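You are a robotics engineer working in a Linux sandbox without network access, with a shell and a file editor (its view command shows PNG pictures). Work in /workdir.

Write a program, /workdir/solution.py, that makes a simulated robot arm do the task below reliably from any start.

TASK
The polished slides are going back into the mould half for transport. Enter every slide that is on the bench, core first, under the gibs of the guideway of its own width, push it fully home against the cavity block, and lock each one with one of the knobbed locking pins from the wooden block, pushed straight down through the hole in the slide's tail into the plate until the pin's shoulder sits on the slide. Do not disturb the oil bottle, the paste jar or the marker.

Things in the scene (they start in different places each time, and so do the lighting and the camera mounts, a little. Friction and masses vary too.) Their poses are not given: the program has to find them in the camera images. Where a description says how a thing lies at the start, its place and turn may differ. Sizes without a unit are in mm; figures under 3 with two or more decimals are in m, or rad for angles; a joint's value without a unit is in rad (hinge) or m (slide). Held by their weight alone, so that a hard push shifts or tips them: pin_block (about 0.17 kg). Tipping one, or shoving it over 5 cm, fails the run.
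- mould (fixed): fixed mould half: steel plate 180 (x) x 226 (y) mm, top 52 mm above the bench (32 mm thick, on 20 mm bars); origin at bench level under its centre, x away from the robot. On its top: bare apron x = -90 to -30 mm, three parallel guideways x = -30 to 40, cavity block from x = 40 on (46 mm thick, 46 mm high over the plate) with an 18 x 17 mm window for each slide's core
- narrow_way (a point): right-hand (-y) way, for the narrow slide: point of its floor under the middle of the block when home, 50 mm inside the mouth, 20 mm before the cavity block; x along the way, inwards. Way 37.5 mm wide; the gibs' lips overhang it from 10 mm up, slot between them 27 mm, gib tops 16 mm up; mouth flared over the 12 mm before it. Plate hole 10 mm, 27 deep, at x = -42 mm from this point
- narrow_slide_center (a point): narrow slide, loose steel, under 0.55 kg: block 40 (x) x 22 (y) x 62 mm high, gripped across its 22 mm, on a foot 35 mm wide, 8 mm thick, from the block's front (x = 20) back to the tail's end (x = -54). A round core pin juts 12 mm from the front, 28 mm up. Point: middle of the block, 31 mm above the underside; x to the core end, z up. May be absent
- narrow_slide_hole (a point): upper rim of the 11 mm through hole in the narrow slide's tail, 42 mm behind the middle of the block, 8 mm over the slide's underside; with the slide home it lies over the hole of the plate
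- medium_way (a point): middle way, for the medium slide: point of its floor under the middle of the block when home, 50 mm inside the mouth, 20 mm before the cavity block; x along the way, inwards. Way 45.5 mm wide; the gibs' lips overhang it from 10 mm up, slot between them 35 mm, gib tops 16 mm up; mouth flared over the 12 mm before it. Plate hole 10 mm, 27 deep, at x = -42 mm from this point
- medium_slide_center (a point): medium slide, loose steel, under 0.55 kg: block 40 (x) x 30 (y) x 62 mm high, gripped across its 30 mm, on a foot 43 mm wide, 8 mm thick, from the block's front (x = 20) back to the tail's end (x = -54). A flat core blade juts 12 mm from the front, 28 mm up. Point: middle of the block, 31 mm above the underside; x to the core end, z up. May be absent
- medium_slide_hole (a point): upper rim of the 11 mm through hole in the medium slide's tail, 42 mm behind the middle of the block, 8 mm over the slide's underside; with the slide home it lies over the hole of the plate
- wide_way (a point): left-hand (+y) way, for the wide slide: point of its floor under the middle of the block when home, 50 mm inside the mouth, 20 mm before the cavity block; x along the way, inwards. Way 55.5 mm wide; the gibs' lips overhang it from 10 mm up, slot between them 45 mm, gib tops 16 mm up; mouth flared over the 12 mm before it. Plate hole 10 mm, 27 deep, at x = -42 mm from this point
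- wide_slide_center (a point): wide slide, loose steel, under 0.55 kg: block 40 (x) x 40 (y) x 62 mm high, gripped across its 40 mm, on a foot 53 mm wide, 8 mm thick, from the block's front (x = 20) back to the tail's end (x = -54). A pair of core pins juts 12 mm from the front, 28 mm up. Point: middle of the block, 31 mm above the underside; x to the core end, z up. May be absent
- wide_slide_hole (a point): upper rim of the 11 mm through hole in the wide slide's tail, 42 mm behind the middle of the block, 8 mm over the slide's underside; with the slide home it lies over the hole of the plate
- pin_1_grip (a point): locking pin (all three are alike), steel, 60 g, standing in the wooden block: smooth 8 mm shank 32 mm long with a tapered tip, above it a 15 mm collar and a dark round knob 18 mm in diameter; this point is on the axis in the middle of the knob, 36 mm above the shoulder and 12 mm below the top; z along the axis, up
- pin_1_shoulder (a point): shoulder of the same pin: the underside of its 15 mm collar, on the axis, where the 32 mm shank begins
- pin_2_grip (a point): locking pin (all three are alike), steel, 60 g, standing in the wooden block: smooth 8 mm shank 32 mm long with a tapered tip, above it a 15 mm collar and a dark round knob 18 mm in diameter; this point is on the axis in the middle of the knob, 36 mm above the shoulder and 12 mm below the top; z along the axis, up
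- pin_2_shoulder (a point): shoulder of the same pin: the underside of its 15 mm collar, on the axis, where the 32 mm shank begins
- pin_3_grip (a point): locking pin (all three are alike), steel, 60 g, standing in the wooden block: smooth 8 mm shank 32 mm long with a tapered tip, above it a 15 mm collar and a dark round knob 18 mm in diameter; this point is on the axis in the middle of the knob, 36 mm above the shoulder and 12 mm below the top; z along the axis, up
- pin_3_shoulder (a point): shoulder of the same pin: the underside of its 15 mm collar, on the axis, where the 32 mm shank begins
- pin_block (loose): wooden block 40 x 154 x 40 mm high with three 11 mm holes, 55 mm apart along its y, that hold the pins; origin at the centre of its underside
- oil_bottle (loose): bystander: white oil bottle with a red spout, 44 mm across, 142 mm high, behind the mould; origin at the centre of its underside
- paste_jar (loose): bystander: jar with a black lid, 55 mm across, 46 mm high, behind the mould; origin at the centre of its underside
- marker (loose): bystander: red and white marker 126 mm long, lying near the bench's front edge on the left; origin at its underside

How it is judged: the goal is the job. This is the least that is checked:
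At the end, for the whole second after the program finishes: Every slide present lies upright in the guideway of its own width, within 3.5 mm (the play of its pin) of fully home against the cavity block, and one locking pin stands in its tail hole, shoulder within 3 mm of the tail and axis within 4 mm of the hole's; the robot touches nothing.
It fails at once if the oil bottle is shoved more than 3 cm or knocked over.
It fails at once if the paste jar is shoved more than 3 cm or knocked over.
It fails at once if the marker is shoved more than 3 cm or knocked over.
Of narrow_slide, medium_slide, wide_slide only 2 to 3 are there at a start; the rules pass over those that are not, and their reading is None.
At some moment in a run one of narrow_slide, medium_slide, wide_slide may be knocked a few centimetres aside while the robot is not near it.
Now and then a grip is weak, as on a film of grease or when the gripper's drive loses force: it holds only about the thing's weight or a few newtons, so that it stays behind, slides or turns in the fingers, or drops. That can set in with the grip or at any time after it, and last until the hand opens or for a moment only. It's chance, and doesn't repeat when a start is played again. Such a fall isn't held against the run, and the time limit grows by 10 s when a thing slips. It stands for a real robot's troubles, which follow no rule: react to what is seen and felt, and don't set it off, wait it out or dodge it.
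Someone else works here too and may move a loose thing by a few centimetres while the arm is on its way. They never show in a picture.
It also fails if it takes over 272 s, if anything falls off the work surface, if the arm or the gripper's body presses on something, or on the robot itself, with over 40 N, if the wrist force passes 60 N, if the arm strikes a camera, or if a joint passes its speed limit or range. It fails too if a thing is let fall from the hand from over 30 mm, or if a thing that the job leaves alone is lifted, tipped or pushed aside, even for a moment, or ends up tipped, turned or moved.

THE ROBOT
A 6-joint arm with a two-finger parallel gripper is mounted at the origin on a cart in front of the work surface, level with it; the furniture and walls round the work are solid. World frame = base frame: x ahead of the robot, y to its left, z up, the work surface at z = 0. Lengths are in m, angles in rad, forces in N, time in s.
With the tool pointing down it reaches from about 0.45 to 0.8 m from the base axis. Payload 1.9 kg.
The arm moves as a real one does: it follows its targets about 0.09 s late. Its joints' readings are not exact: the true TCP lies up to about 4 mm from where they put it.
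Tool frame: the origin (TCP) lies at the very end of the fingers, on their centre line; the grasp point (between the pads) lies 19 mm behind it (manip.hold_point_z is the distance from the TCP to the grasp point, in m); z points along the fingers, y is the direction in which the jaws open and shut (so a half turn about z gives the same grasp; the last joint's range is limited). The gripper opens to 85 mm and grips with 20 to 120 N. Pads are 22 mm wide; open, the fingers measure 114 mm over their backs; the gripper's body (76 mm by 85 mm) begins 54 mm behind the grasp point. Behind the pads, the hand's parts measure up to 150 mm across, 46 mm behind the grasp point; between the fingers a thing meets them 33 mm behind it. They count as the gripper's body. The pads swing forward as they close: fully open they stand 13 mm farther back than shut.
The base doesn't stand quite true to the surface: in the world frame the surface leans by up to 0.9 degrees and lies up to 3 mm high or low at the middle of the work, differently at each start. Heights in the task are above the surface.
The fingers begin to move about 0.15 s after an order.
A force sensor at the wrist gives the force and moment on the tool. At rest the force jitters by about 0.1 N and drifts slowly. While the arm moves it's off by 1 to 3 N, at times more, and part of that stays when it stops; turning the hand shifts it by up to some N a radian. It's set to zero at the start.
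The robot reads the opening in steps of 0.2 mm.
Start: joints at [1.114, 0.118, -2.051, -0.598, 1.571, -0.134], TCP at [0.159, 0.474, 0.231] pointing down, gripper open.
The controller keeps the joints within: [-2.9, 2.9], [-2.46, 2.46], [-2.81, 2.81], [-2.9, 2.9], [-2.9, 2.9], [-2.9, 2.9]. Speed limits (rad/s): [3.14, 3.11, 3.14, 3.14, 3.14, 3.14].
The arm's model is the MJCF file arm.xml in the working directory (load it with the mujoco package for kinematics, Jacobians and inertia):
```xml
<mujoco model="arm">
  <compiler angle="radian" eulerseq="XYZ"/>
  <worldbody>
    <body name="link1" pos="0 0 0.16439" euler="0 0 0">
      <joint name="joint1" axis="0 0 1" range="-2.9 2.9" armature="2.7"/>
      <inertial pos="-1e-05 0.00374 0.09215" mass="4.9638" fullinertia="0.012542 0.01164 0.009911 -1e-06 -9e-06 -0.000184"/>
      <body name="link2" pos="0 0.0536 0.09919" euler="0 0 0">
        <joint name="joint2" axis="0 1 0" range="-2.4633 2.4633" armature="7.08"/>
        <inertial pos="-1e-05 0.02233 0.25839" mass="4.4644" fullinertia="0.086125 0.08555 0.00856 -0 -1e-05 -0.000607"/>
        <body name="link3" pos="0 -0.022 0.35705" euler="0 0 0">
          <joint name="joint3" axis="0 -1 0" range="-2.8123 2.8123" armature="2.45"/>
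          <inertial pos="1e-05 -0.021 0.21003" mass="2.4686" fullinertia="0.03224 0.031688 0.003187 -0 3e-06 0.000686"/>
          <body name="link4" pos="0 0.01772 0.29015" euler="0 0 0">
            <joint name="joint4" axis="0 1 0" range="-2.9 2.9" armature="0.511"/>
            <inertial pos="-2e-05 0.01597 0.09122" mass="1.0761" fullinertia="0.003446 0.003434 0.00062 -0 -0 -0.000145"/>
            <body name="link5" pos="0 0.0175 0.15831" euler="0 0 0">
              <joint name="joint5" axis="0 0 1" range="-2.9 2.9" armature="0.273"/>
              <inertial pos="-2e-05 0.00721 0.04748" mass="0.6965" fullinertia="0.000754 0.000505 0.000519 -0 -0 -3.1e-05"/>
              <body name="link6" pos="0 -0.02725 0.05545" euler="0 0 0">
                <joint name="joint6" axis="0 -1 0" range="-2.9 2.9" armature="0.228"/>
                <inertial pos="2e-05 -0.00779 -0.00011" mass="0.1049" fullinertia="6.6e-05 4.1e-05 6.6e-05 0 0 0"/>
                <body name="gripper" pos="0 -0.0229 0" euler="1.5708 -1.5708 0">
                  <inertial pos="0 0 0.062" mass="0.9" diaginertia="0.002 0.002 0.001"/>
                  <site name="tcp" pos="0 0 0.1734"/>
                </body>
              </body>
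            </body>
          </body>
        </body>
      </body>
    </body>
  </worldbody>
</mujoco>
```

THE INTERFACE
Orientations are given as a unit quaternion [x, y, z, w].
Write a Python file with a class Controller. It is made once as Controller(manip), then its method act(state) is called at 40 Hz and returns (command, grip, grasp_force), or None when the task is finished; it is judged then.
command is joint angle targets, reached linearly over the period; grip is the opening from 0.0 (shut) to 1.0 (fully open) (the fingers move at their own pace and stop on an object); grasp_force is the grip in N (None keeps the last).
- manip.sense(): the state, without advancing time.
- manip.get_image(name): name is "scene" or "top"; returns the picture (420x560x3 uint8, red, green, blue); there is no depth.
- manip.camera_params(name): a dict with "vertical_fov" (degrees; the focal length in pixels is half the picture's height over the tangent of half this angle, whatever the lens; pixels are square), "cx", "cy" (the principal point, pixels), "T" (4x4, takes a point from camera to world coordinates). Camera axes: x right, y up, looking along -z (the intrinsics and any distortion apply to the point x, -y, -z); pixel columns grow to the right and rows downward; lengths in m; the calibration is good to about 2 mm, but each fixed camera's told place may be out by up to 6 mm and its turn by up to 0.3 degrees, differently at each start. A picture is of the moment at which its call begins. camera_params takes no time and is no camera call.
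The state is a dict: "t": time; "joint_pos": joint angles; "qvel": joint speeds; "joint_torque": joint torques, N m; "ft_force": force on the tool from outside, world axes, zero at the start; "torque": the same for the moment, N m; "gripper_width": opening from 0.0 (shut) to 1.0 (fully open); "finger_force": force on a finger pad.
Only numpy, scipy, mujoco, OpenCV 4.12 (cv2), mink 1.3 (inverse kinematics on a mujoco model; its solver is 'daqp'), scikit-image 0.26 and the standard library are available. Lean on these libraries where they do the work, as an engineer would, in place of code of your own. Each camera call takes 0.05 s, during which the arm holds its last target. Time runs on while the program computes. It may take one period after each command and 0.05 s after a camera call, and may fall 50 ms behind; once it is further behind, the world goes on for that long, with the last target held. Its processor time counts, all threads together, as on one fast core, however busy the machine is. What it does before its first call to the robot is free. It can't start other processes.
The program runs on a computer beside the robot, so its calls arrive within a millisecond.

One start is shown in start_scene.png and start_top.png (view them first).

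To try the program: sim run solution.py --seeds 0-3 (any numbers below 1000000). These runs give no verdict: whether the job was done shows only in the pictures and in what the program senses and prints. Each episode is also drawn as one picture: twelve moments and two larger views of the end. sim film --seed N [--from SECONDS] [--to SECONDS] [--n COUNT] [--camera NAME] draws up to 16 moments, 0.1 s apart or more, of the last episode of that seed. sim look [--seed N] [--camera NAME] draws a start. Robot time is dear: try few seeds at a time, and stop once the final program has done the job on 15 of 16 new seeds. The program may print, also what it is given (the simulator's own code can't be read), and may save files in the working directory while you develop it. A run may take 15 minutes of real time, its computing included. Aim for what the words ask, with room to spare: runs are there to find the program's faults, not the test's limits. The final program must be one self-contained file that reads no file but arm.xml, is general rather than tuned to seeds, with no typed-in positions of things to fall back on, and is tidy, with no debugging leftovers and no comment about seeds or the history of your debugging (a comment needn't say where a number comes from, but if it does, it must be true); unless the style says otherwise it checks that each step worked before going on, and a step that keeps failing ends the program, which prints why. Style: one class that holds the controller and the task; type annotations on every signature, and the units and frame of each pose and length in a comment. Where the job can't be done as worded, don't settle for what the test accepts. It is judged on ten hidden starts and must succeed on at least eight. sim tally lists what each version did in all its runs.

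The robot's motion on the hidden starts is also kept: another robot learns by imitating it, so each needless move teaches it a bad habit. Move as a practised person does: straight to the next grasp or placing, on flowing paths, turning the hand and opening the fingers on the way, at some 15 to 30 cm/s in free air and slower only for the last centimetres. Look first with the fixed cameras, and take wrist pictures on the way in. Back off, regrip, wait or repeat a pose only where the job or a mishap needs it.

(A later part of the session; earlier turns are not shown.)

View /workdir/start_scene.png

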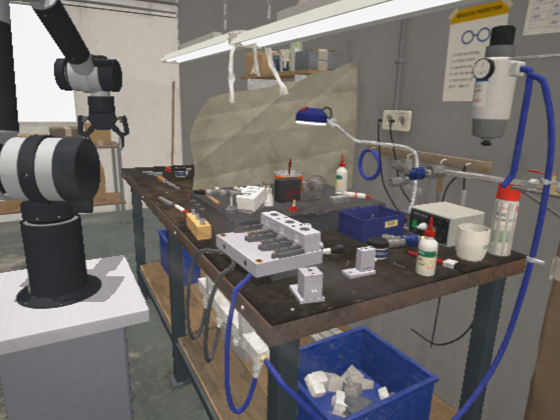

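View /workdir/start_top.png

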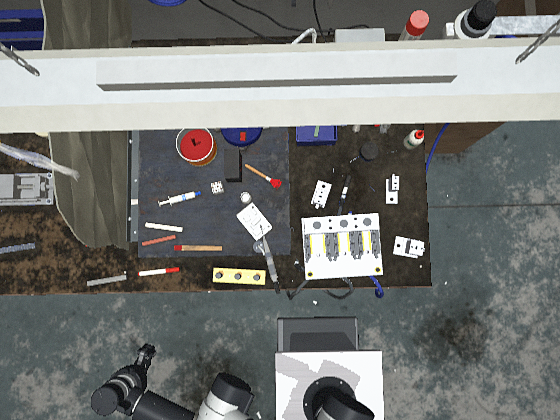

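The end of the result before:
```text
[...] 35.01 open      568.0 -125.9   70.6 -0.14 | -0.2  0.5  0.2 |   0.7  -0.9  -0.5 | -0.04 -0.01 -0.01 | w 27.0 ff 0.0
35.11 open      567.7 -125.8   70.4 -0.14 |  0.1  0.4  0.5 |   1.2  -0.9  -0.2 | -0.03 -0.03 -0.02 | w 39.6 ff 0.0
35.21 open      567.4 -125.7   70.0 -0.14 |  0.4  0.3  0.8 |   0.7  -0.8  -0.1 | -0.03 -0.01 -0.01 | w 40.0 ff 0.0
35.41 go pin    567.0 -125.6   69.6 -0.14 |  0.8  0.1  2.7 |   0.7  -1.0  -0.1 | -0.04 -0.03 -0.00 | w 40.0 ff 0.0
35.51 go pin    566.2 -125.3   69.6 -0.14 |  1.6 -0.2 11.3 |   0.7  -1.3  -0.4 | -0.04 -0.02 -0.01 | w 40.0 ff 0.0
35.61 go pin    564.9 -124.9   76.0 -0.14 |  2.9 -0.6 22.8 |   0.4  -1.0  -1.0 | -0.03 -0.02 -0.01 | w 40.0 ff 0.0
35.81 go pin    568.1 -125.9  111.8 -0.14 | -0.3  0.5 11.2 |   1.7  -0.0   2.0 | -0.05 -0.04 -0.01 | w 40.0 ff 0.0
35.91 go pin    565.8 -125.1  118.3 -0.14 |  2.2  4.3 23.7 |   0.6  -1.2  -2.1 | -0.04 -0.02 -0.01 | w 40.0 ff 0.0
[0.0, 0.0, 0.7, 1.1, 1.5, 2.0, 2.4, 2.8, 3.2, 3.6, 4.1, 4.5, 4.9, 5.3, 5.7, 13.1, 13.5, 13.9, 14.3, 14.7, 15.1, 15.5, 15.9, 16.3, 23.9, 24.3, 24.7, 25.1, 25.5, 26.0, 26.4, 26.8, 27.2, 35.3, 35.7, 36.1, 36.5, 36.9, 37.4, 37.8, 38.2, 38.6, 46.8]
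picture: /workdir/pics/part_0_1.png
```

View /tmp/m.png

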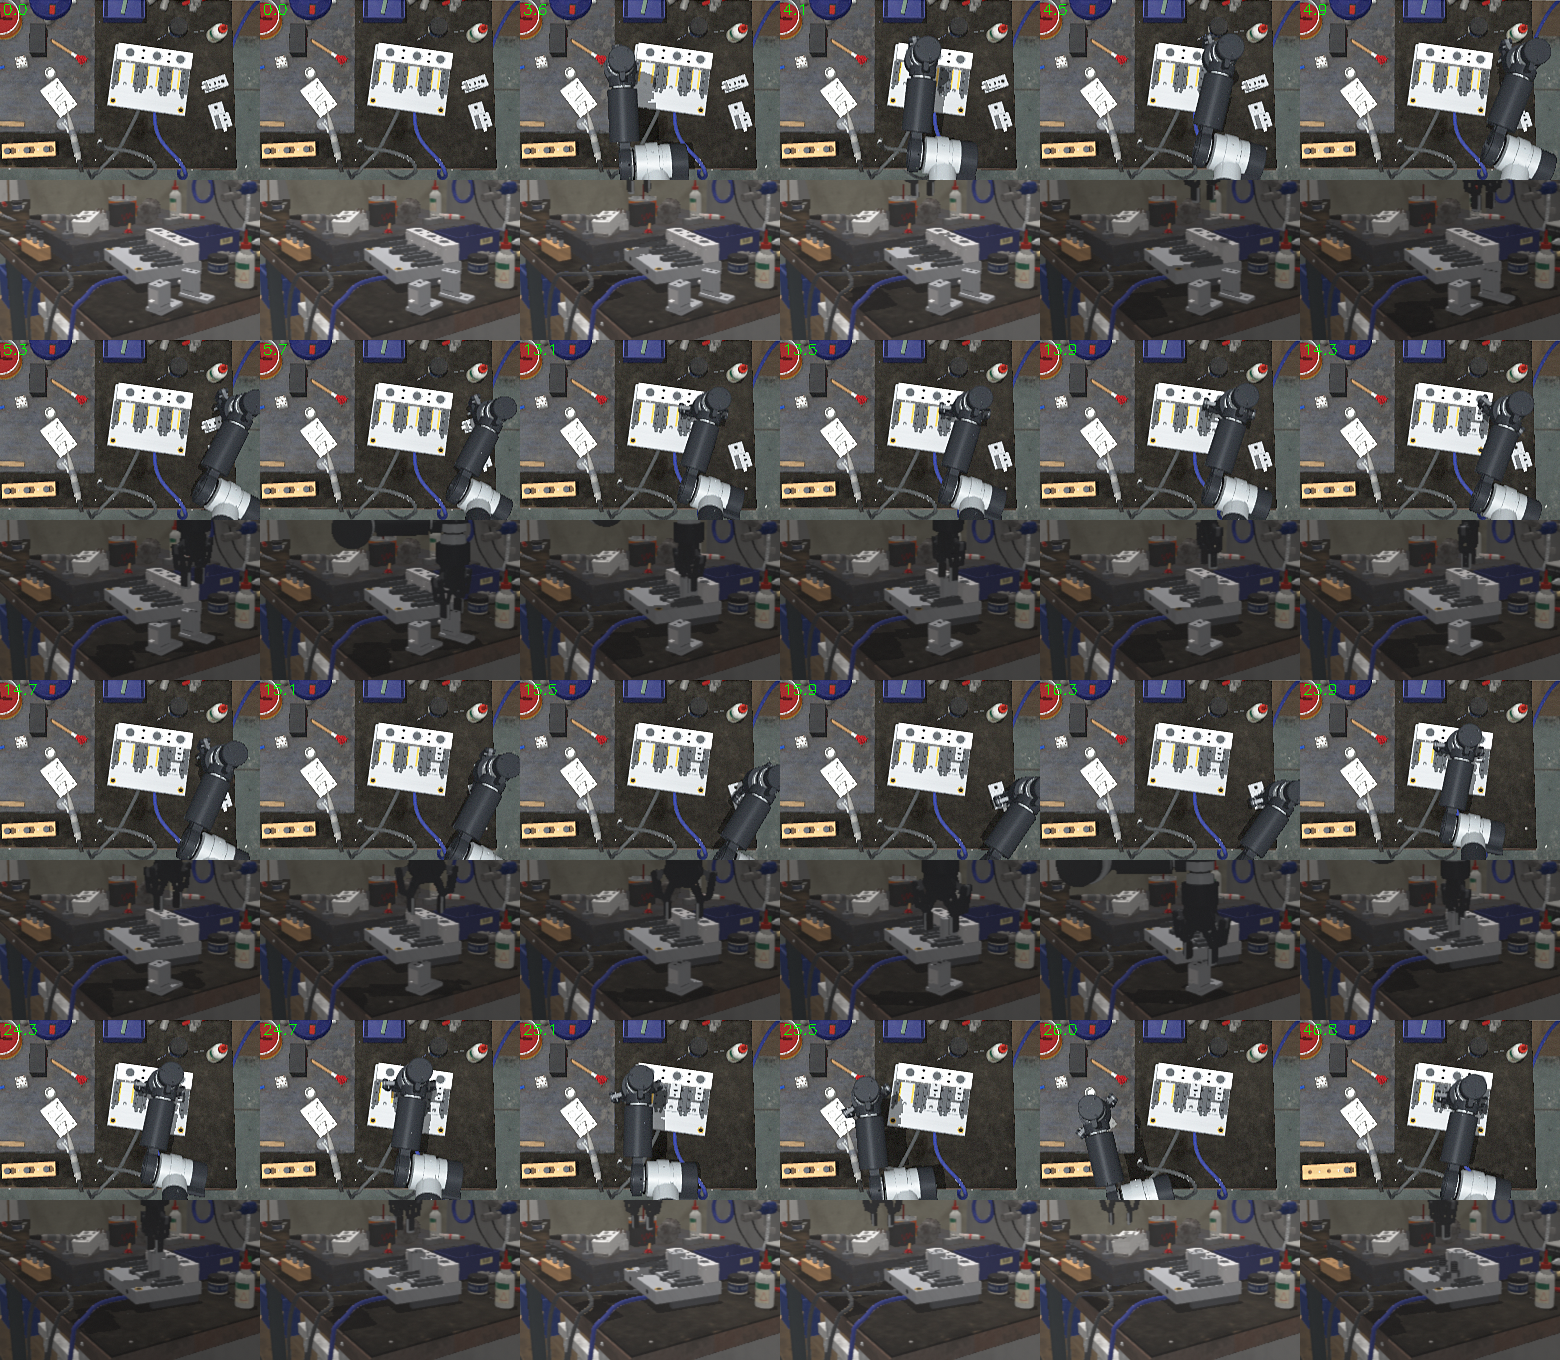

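View /workdir/pics/part_0_1.png

```bash
cd /workdir; python dev/show.py 419412 39 46.5 6;  python dev/show.py 419412 16.4 23.8 8; python - <<'E'
import pickle,cv2,numpy as np
d=pickle.load(open('/workdir/logs/419412.pkl','rb'))
P=d['pics']
T=[p for p in P if p[1]=='top']; S=[p for p in P if p[1]=='scene']
ims=[]
for k in (22,23,29,36,38,42):
    t,s=T[k],S[k]
    a=np.vstack([t[2][170:270,300:450],np.clip(s[2][140:290,220:370]*1.5,0,255).astype(np.uint8)]); a=cv2.resize(a,None,fx=3.5,fy=3.5,interpolation=cv2.INTER_CUBIC); cv2.putText(a,'%.1f'%t[0],(2,14),0,.5,(0,255,0)); ims.append(a)
cv2.imwrite('/tmp/m.png',np.vstack([np.hstack(ims[i:i+3]) for i in (0,3)])[:,:,::-1])
E
```

View /tmp/m.png

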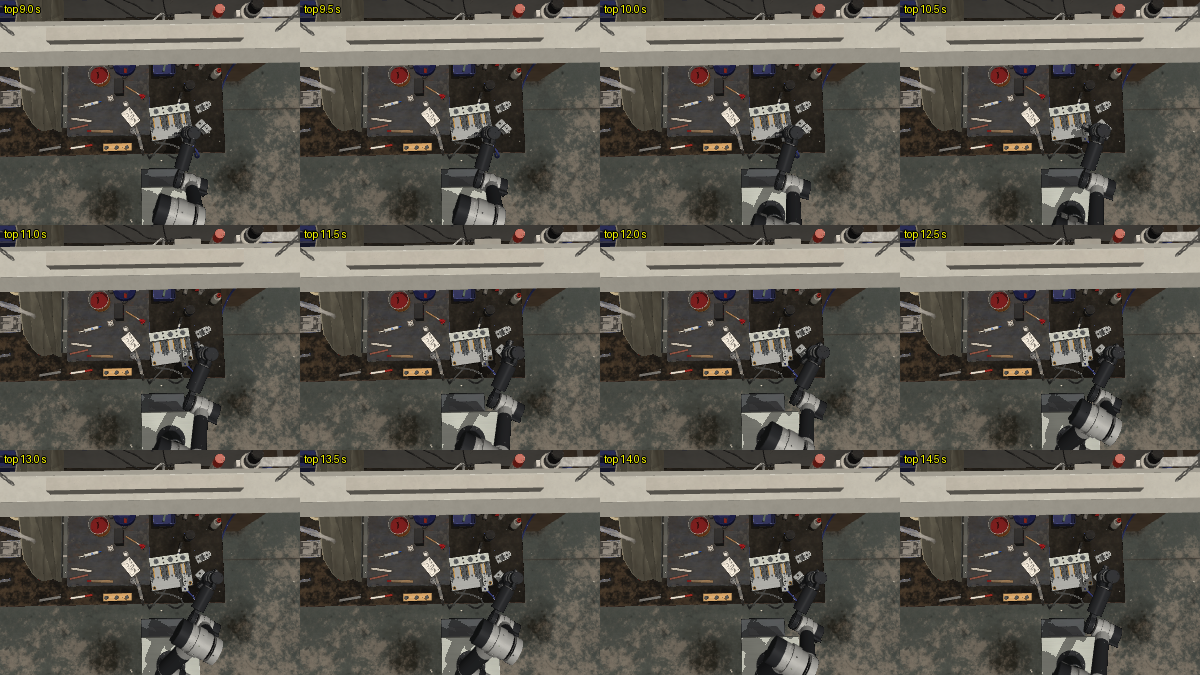

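```text
39.01 go pin    394.3  296.9   65.3  1.63 | -1.1  0.4 -5.3 |  -0.4   0.0  -0.9 | -0.00  0.03  0.00 | w 40.0 ff 0.0
39.16 close     394.2  296.9   60.9  1.63 | -1.0  0.4 -0.9 |  -0.7   0.7  -0.2 |  0.03  0.01  0.00 | w 40.0 ff 0.0
39.31 close     394.2  297.2   61.1  1.63 | -1.0  0.0 -1.1 |  -0.6   0.3  -0.2 |  0.02  0.02 -0.02 | w 37.6 ff 0.0
39.46 close     393.7  297.4   60.9  1.63 | -0.5 -0.1 -0.9 |  -0.4   0.2   2.8 | -0.07 -0.03  0.01 | w 16.6 ff 50.8
39.61 close     393.7  297.5   60.9  1.63 | -0.5 -0.2 -0.9 |  -0.2   0.2   3.5 | -0.07 -0.06 -0.01 | w 16.6 ff 49.1
39.76 close     393.8  297.5   60.9  1.63 | -0.6 -0.2 -0.9 |  -1.7  -0.8   6.7 | -0.24  0.21 -0.01 | w 16.6 ff 49.5
39.91 carry     393.8  297.5   60.9  1.63 | -0.6 -0.3  3.6 |  -1.7  -0.9   6.8 | -0.25  0.23 -0.01 | w 16.6 ff 49.5
40.06 carry     391.0  296.0   65.3  1.63 |  2.2  1.3 22.7 |  -0.9   0.4  -2.4 |  0.04 -0.03  0.01 | w 16.6 ff 48.8
40.21 carry     389.5  295.1   92.7  1.63 |  3.7  2.1 37.1 |   0.0   0.1  -1.2 |  0.01  0.01  0.00 | w 16.6 ff 48.8
40.36 carry     391.0  296.0  138.0  1.63 |  8.0 -3.7 34.2 |  -0.1   0.1  -0.7 |  0.00  0.01 -0.00 | w 16.6 ff 48.8
40.51 carry     400.1  291.0  179.4  1.58 | 17.5 -15.5 18.8 |  -0.2  -0.0   0.4 |  0.05  0.07 -0.00 | w 16.6 ff 48.8
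40.66 carry     421.7  271.9  200.4  1.44 | 20.8 -22.0  4.6 |   0.3  -0.7  -0.1 |  0.05  0.02  0.00 | w 16.6 ff 48.8
40.81 carry     446.7  245.2  205.3  1.28 | 19.4 -23.4 -0.3 |  -0.4  -0.4  -0.2 |  0.01  0.00  0.00 | w 16.6 ff 48.8
40.96 carry     469.4  216.6  204.1  1.11 | 18.2 -24.5  0.9 |   0.3  -0.7  -1.2 |  0.00  0.00  0.01 | w 16.6 ff 48.8
41.11 carry     490.6  186.5  204.1  0.95 | 16.5 -25.9  0.9 |  -0.4   0.0  -0.5 |  0.00 -0.02 -0.00 | w 16.6 ff 48.9
41.26 carry     509.6  154.9  204.1  0.79 | 14.7 -27.2  0.9 |   0.9  -0.2  -0.2 |  0.01 -0.02  0.00 | w 16.6 ff 48.9
41.41 carry     526.4  121.9  204.1  0.63 | 12.8 -28.3  0.9 |   1.1   0.1  -1.8 |  0.00 -0.03 -0.01 | w 16.6 ff 48.9
41.56 carry     541.0   87.6  204.1  0.47 | 10.8 -29.2  0.9 |   0.8  -0.8  -0.1 |  0.00 -0.03 -0.02 | w 16.6 ff 48.9
41.71 carry     553.2   52.2  204.1  0.32 |  8.8 -30.1  0.9 |   1.5  -0.7  -1.7 | -0.01 -0.03 -0.01 | w 16.6 ff 48.9
41.86 carry     563.0   16.0  204.0  0.16 |  6.7 -30.6 -2.2 |  -0.0  -0.9   0.0 | -0.02 -0.04 -0.01 | w 16.6 ff 48.9
42.01 carry     569.3  -20.3  197.4  0.01 |  5.0 -26.2 -12.7 |   1.3  -1.0  -1.0 | -0.05 -0.01 -0.00 | w 16.6 ff 48.9
42.16 carry     575.9  -48.2  179.1 -0.10 | -0.4 -10.0 -25.3 |   1.3  -2.5   0.9 | -0.11 -0.05 -0.01 | w 16.6 ff 48.9
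42.31 carry     575.5  -55.2  146.4 -0.13 |  0.1 -3.1 -16.1 |   1.0  -1.6  -0.9 | -0.05 -0.02 -0.01 | w 16.6 ff 48.9
42.46 carry     574.6  -55.0  125.4 -0.13 |  0.9 -3.3 -4.4 |   0.5  -1.3  -1.9 | -0.03 -0.02 -0.02 | w 16.6 ff 48.9
42.61 pin       575.4  -55.5  120.2 -0.13 |  0.1 -2.8 -1.5 |   0.8  -0.8  -0.7 | -0.04 -0.02 -0.00 | w 16.6 ff 48.9
42.76 pin       576.1  -57.1  119.4 -0.14 | -0.6 -1.2 -2.8 |   1.0  -0.9  -0.5 | -0.04 -0.03 -0.00 | w 16.6 ff 48.9
42.91 pin       575.7  -57.9  116.4 -0.14 | -0.2 -0.4 -2.2 |   0.8  -0.6  -1.2 | -0.03 -0.03 -0.01 | w 16.6 ff 48.9
43.06 pin       575.6  -58.3  113.8 -0.14 | -0.0 -0.0 -1.7 |   0.6  -0.7  -0.3 | -0.05 -0.01 -0.00 | w 16.6 ff 48.9
43.21 pin       575.6  -58.2  111.4 -0.14 | -0.0 -0.1 -1.6 |   0.8  -0.7  -0.6 | -0.02 -0.02 -0.01 | w 16.6 ff 48.9
43.36 pin       575.5  -58.2  109.1 -0.14 | -0.0 -0.1 -1.6 |   0.5  -0.3  -0.7 | -0.04 -0.02 -0.01 | w 16.6 ff 48.9
43.51 pin       575.5  -58.2  106.9 -0.14 | -0.0 -0.1 -1.6 |   0.6  -0.6  -0.6 | -0.02 -0.02 -0.03 | w 16.6 ff 48.9
43.66 pin       575.5  -58.2  104.6 -0.14 | -0.0 -0.1 -1.6 |   0.6  -0.8  -0.3 | -0.02 -0.02  0.00 | w 16.6 ff 48.9
43.81 pin       575.5  -58.2  102.4 -0.14 | -0.0 -0.1 -1.6 |   0.8  -0.8  -0.6 | -0.03 -0.02 -0.01 | w 16.6 ff 48.9
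43.96 pin       575.6  -58.3  100.1 -0.14 | -0.0 -0.0 -1.6 |   1.1  -1.8  -0.1 | -0.21 -0.07 -0.02 | w 16.6 ff 48.9
44.11 pin       575.9  -58.6   98.3 -0.14 | -0.4  0.2 -2.0 |   1.2  -3.8   0.3 | -0.63 -0.08 -0.02 | w 16.6 ff 48.8
44.26 pin       575.7  -58.8   95.8 -0.14 | -0.2  0.3 -1.8 |   1.6  -4.2  -0.1 | -0.80 -0.22 -0.01 | w 16.6 ff 48.8
44.41 pin       575.6  -58.8   93.5 -0.14 | -0.1  0.2 -1.7 |   1.3  -4.3  -0.2 | -0.85 -0.25 -0.01 | w 16.6 ff 48.8
44.56 pin       575.6  -58.8   91.2 -0.14 | -0.1  0.0 -1.7 |   1.7  -4.5   0.3 | -0.88 -0.29 -0.00 | w 16.6 ff 48.8
44.71 pin       575.6  -58.8   88.9 -0.14 | -0.1 -0.2 -1.7 |   1.9  -4.6   0.1 | -0.91 -0.31 -0.00 | w 16.6 ff 48.8
44.86 pin       575.5  -58.9   86.6 -0.14 | -0.0 -0.2 -1.6 |   1.7  -3.7   0.0 | -0.66 -0.28 -0.00 | w 16.6 ff 48.8
45.01 pin       575.4  -59.0   84.2 -0.14 |  0.1 -0.2 -1.5 |   2.2  -3.4   0.1 | -0.57 -0.29 -0.02 | w 16.6 ff 48.8
45.16 pin       575.5  -59.1   82.0 -0.14 |  0.1 -0.2 -1.5 |   1.7  -3.2  -0.3 | -0.49 -0.26 -0.02 | w 16.6 ff 48.8
45.31 pin       575.5  -59.1   79.8 -0.14 |  0.0 -0.2 -1.5 |   1.5  -2.1  -0.3 | -0.39 -0.25  0.00 | w 16.6 ff 48.8
45.46 open      576.1  -59.2   78.3 -0.14 | -0.2  0.0  0.0 |  -1.4  -0.9   9.6 | -0.02  0.45 -0.01 | w 16.6 ff 49.9
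45.61 open      576.2  -59.2   78.3 -0.14 | -0.4  0.1  0.0 |  -1.9  -0.7  10.6 |  0.02  0.51 -0.02 | w 16.6 ff 50.0
45.76 open      576.1  -59.2   78.1 -0.14 | -0.2  0.0  0.2 |   0.5  -0.8   0.5 | -0.04 -0.02 -0.00 | w 37.2 ff 0.0
45.91 open      575.5  -59.1   77.6 -0.14 |  0.3 -0.1  0.8 |   0.8  -0.8   0.0 | -0.02 -0.04 -0.01 | w 40.0 ff 0.0
46.06 end       574.8  -58.9   77.0 -0.14 |  1.0 -0.2  8.0 |   0.9  -1.0  -0.2 | -0.02 -0.04 -0.01 | w 40.0 ff 0.0
46.21 end       572.5  -58.4   85.8 -0.14 |  3.3 -0.7 24.8 |   0.9  -1.2  -1.1 | -0.04 -0.02 -0.01 | w 40.0 ff 0.0
46.36 end       573.5  -58.6  116.2 -0.14 |  2.3 -0.5 23.5 |   0.1  -0.9  -0.7 | -0.04 -0.03 -0.00 | w 40.0 ff 0.0
16.41 go medium  484.3 -266.0   49.1 -2.85 | -0.1 -2.5 -6.2 |  -1.7  -1.3  -2.3 | -0.02  0.06 -0.01 | w 56.0 ff 0.0
16.61 go medium  486.3 -268.3   36.1 -2.85 | -2.1 -0.2 -8.5 |  -1.2  -1.3  -0.7 | -0.04  0.04 -0.00 | w 56.0 ff 0.0
16.81 close     484.9 -268.3   27.5 -2.86 | -0.7 -0.2 -0.5 |  -1.2  -1.3  -0.1 | -0.05  0.04 -0.01 | w 56.0 ff 0.0
17.01 close     484.5 -268.6   27.5 -2.86 | -0.3  0.1 -0.5 |  -1.1  -1.7  -0.2 | -0.06  0.04 -0.02 | w 42.8 ff 0.0
17.21 close     484.7 -268.8   27.7 -2.86 | -0.5  0.3 -0.7 |  -0.9  -1.4   0.6 |  0.02  0.02 -0.03 | w 29.2 ff 50.4
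17.41 close     484.7 -268.8   27.7 -2.86 | -0.5  0.3 -0.7 |  -0.9  -1.5   0.5 | -0.00  0.03 -0.02 | w 29.2 ff 50.4
17.61 carry     484.0 -268.4   28.0 -2.86 |  0.2 -0.1 12.7 |  -1.2  -1.0  -4.0 | -0.06  0.02 -0.02 | w 29.2 ff 50.0
17.81 carry     481.7 -266.7   54.4 -2.86 |  2.5 -1.8 34.3 |  -1.0  -1.9  -3.5 | -0.08 -0.00 -0.01 | w 29.2 ff 50.0
18.01 carry     482.0 -266.9  107.8 -2.85 |  5.0  5.0 24.0 |  -1.5  -1.0  -2.5 | -0.07  0.00 -0.01 | w 29.2 ff 50.0
18.21 carry     487.6 -254.3  142.4 -2.65 |  8.7 16.0 11.2 |  -2.2  -2.4  -2.7 | -0.07  0.06 -0.02 | w 29.2 ff 50.0
18.41 carry     497.1 -228.6  154.5 -2.32 |  8.1 16.6  5.1 |  -1.5  -1.7  -1.9 | -0.05  0.03 -0.02 | w 29.2 ff 50.0
18.61 carry     507.3 -203.3  158.8 -1.99 |  5.3 17.9  1.2 |  -1.0  -0.7  -2.9 | -0.08  0.02 -0.02 | w 29.2 ff 50.0
18.81 carry     513.5 -176.0  157.7 -1.65 |  5.2 17.6  2.3 |   0.6  -0.2  -2.6 | -0.07 -0.00 -0.01 | w 29.2 ff 50.0
19.01 carry     518.6 -148.9  157.1 -1.31 |  4.9 17.6  2.9 |  -0.3  -2.7  -3.5 | -0.07  0.00 -0.02 | w 29.2 ff 50.0
19.21 carry     522.9 -121.8  157.1 -0.98 |  3.9 17.7  2.0 |   0.1  -1.6  -1.9 | -0.07 -0.04 -0.02 | w 29.2 ff 50.0
19.41 carry     526.0  -94.8  155.6 -0.64 |  2.6 17.8 -3.5 |   0.6  -1.5  -3.8 | -0.04 -0.03 -0.02 | w 29.2 ff 50.0
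19.61 carry     528.5  -68.9  145.8 -0.32 |  0.7 13.6 -15.9 |   1.3   0.2  -2.9 |  0.01 -0.03 -0.01 | w 29.2 ff 50.0
19.81 carry     528.5  -55.1  115.4 -0.15 |  0.6  3.3 -17.0 |   0.5  -0.7  -3.3 |  0.00 -0.03 -0.01 | w 29.2 ff 50.0
20.01 land      527.2  -54.5   90.1 -0.15 |  2.0  2.7 -1.8 |   0.6  -0.6  -4.1 | -0.02 -0.01 -0.01 | w 29.2 ff 50.0
20.21 land      529.3  -53.5   87.9 -0.14 | -0.1  1.7 -2.7 |   0.5  -0.9  -2.6 | -0.03 -0.02 -0.01 | w 29.2 ff 50.0
20.41 land      529.2  -52.2   84.4 -0.14 | -0.1  0.4 -2.1 |   0.7  -0.8  -2.9 | -0.04 -0.02 -0.01 | w 29.2 ff 50.0
20.61 land      529.8  -52.0   81.8 -0.14 | -0.6  0.2  0.0 |  -0.4  -0.6   5.3 |  0.16  0.22  0.03 | w 29.2 ff 51.2
20.81 push      529.8  -52.0   81.8 -0.14 |  1.4 -0.1  0.0 |  -0.4  -1.0   4.1 |  0.03  0.18  0.02 | w 29.2 ff 50.9
21.01 push      533.4  -52.3   81.9 -0.14 |  5.7 -0.9  0.1 |  -0.4  -0.5   0.3 |  0.04  0.07 -0.00 | w 29.2 ff 50.4
21.21 push      542.5  -53.6   81.9 -0.14 |  4.5 -0.7  0.1 |   0.1  -0.9   1.5 |  0.05  0.07  0.00 | w 29.2 ff 50.3
21.41 push      550.7  -54.8   81.9 -0.14 |  4.3 -0.6  0.0 |   0.1  -0.2   1.0 |  0.03  0.06  0.00 | w 29.2 ff 50.4
21.61 push      558.7  -55.9   81.9 -0.14 |  4.2 -0.6  0.0 |  -0.2  -0.7   0.6 |  0.02  0.09  0.01 | w 29.2 ff 50.4
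21.81 push      566.7  -57.0   81.9 -0.14 |  4.1 -0.6  0.0 |   0.2  -0.7   1.0 |  0.02  0.08 -0.00 | w 29.2 ff 50.4
22.01 push      574.6  -58.1   82.0 -0.14 |  4.1 -0.6 -0.0 |  -0.2  -0.6   1.4 | -0.00  0.10  0.02 | w 29.2 ff 50.4
22.21 push      582.5  -59.3   82.0 -0.14 |  4.1 -0.5 -0.0 |  -0.3  -0.9   1.0 | -0.02  0.12  0.02 | w 29.2 ff 50.4
22.41 push      590.5  -60.4   82.0 -0.14 |  4.1 -0.5 -0.1 |  -0.3  -1.2   1.6 | -0.06  0.13  0.04 | w 29.2 ff 50.4
22.61 push      598.4  -61.5   82.0 -0.14 |  4.1 -0.5 -0.1 |  -1.3  -1.6   2.4 | -0.08  0.15  0.03 | w 29.2 ff 50.6
22.81 push      605.4  -62.5   82.0 -0.14 |  1.3 -0.1 -0.1 |  -0.5  -1.1   2.6 | -0.07  0.14  0.04 | w 29.2 ff 50.6
23.01 push      608.1  -62.8   82.1 -0.14 |  1.6 -0.2 -0.1 |  -1.3  -1.9   3.2 | -0.16  0.21  0.06 | w 29.2 ff 50.6
23.21 push      611.1  -63.3   82.1 -0.14 |  1.5 -0.1 -0.1 |  -1.4  -1.5   3.4 | -0.15  0.23  0.07 | w 29.2 ff 50.7
23.41 open      613.0  -63.6   81.9 -0.14 | -0.0  0.0  0.1 | -32.5   0.2  31.5 |  0.47  5.59  0.31 | w 29.2 ff 54.5
23.61 open      612.9  -63.4   81.6 -0.14 |  0.0 -0.1  0.4 |   1.0  -1.3   0.4 | -0.06 -0.04 -0.01 | w 42.4 ff 0.0
```

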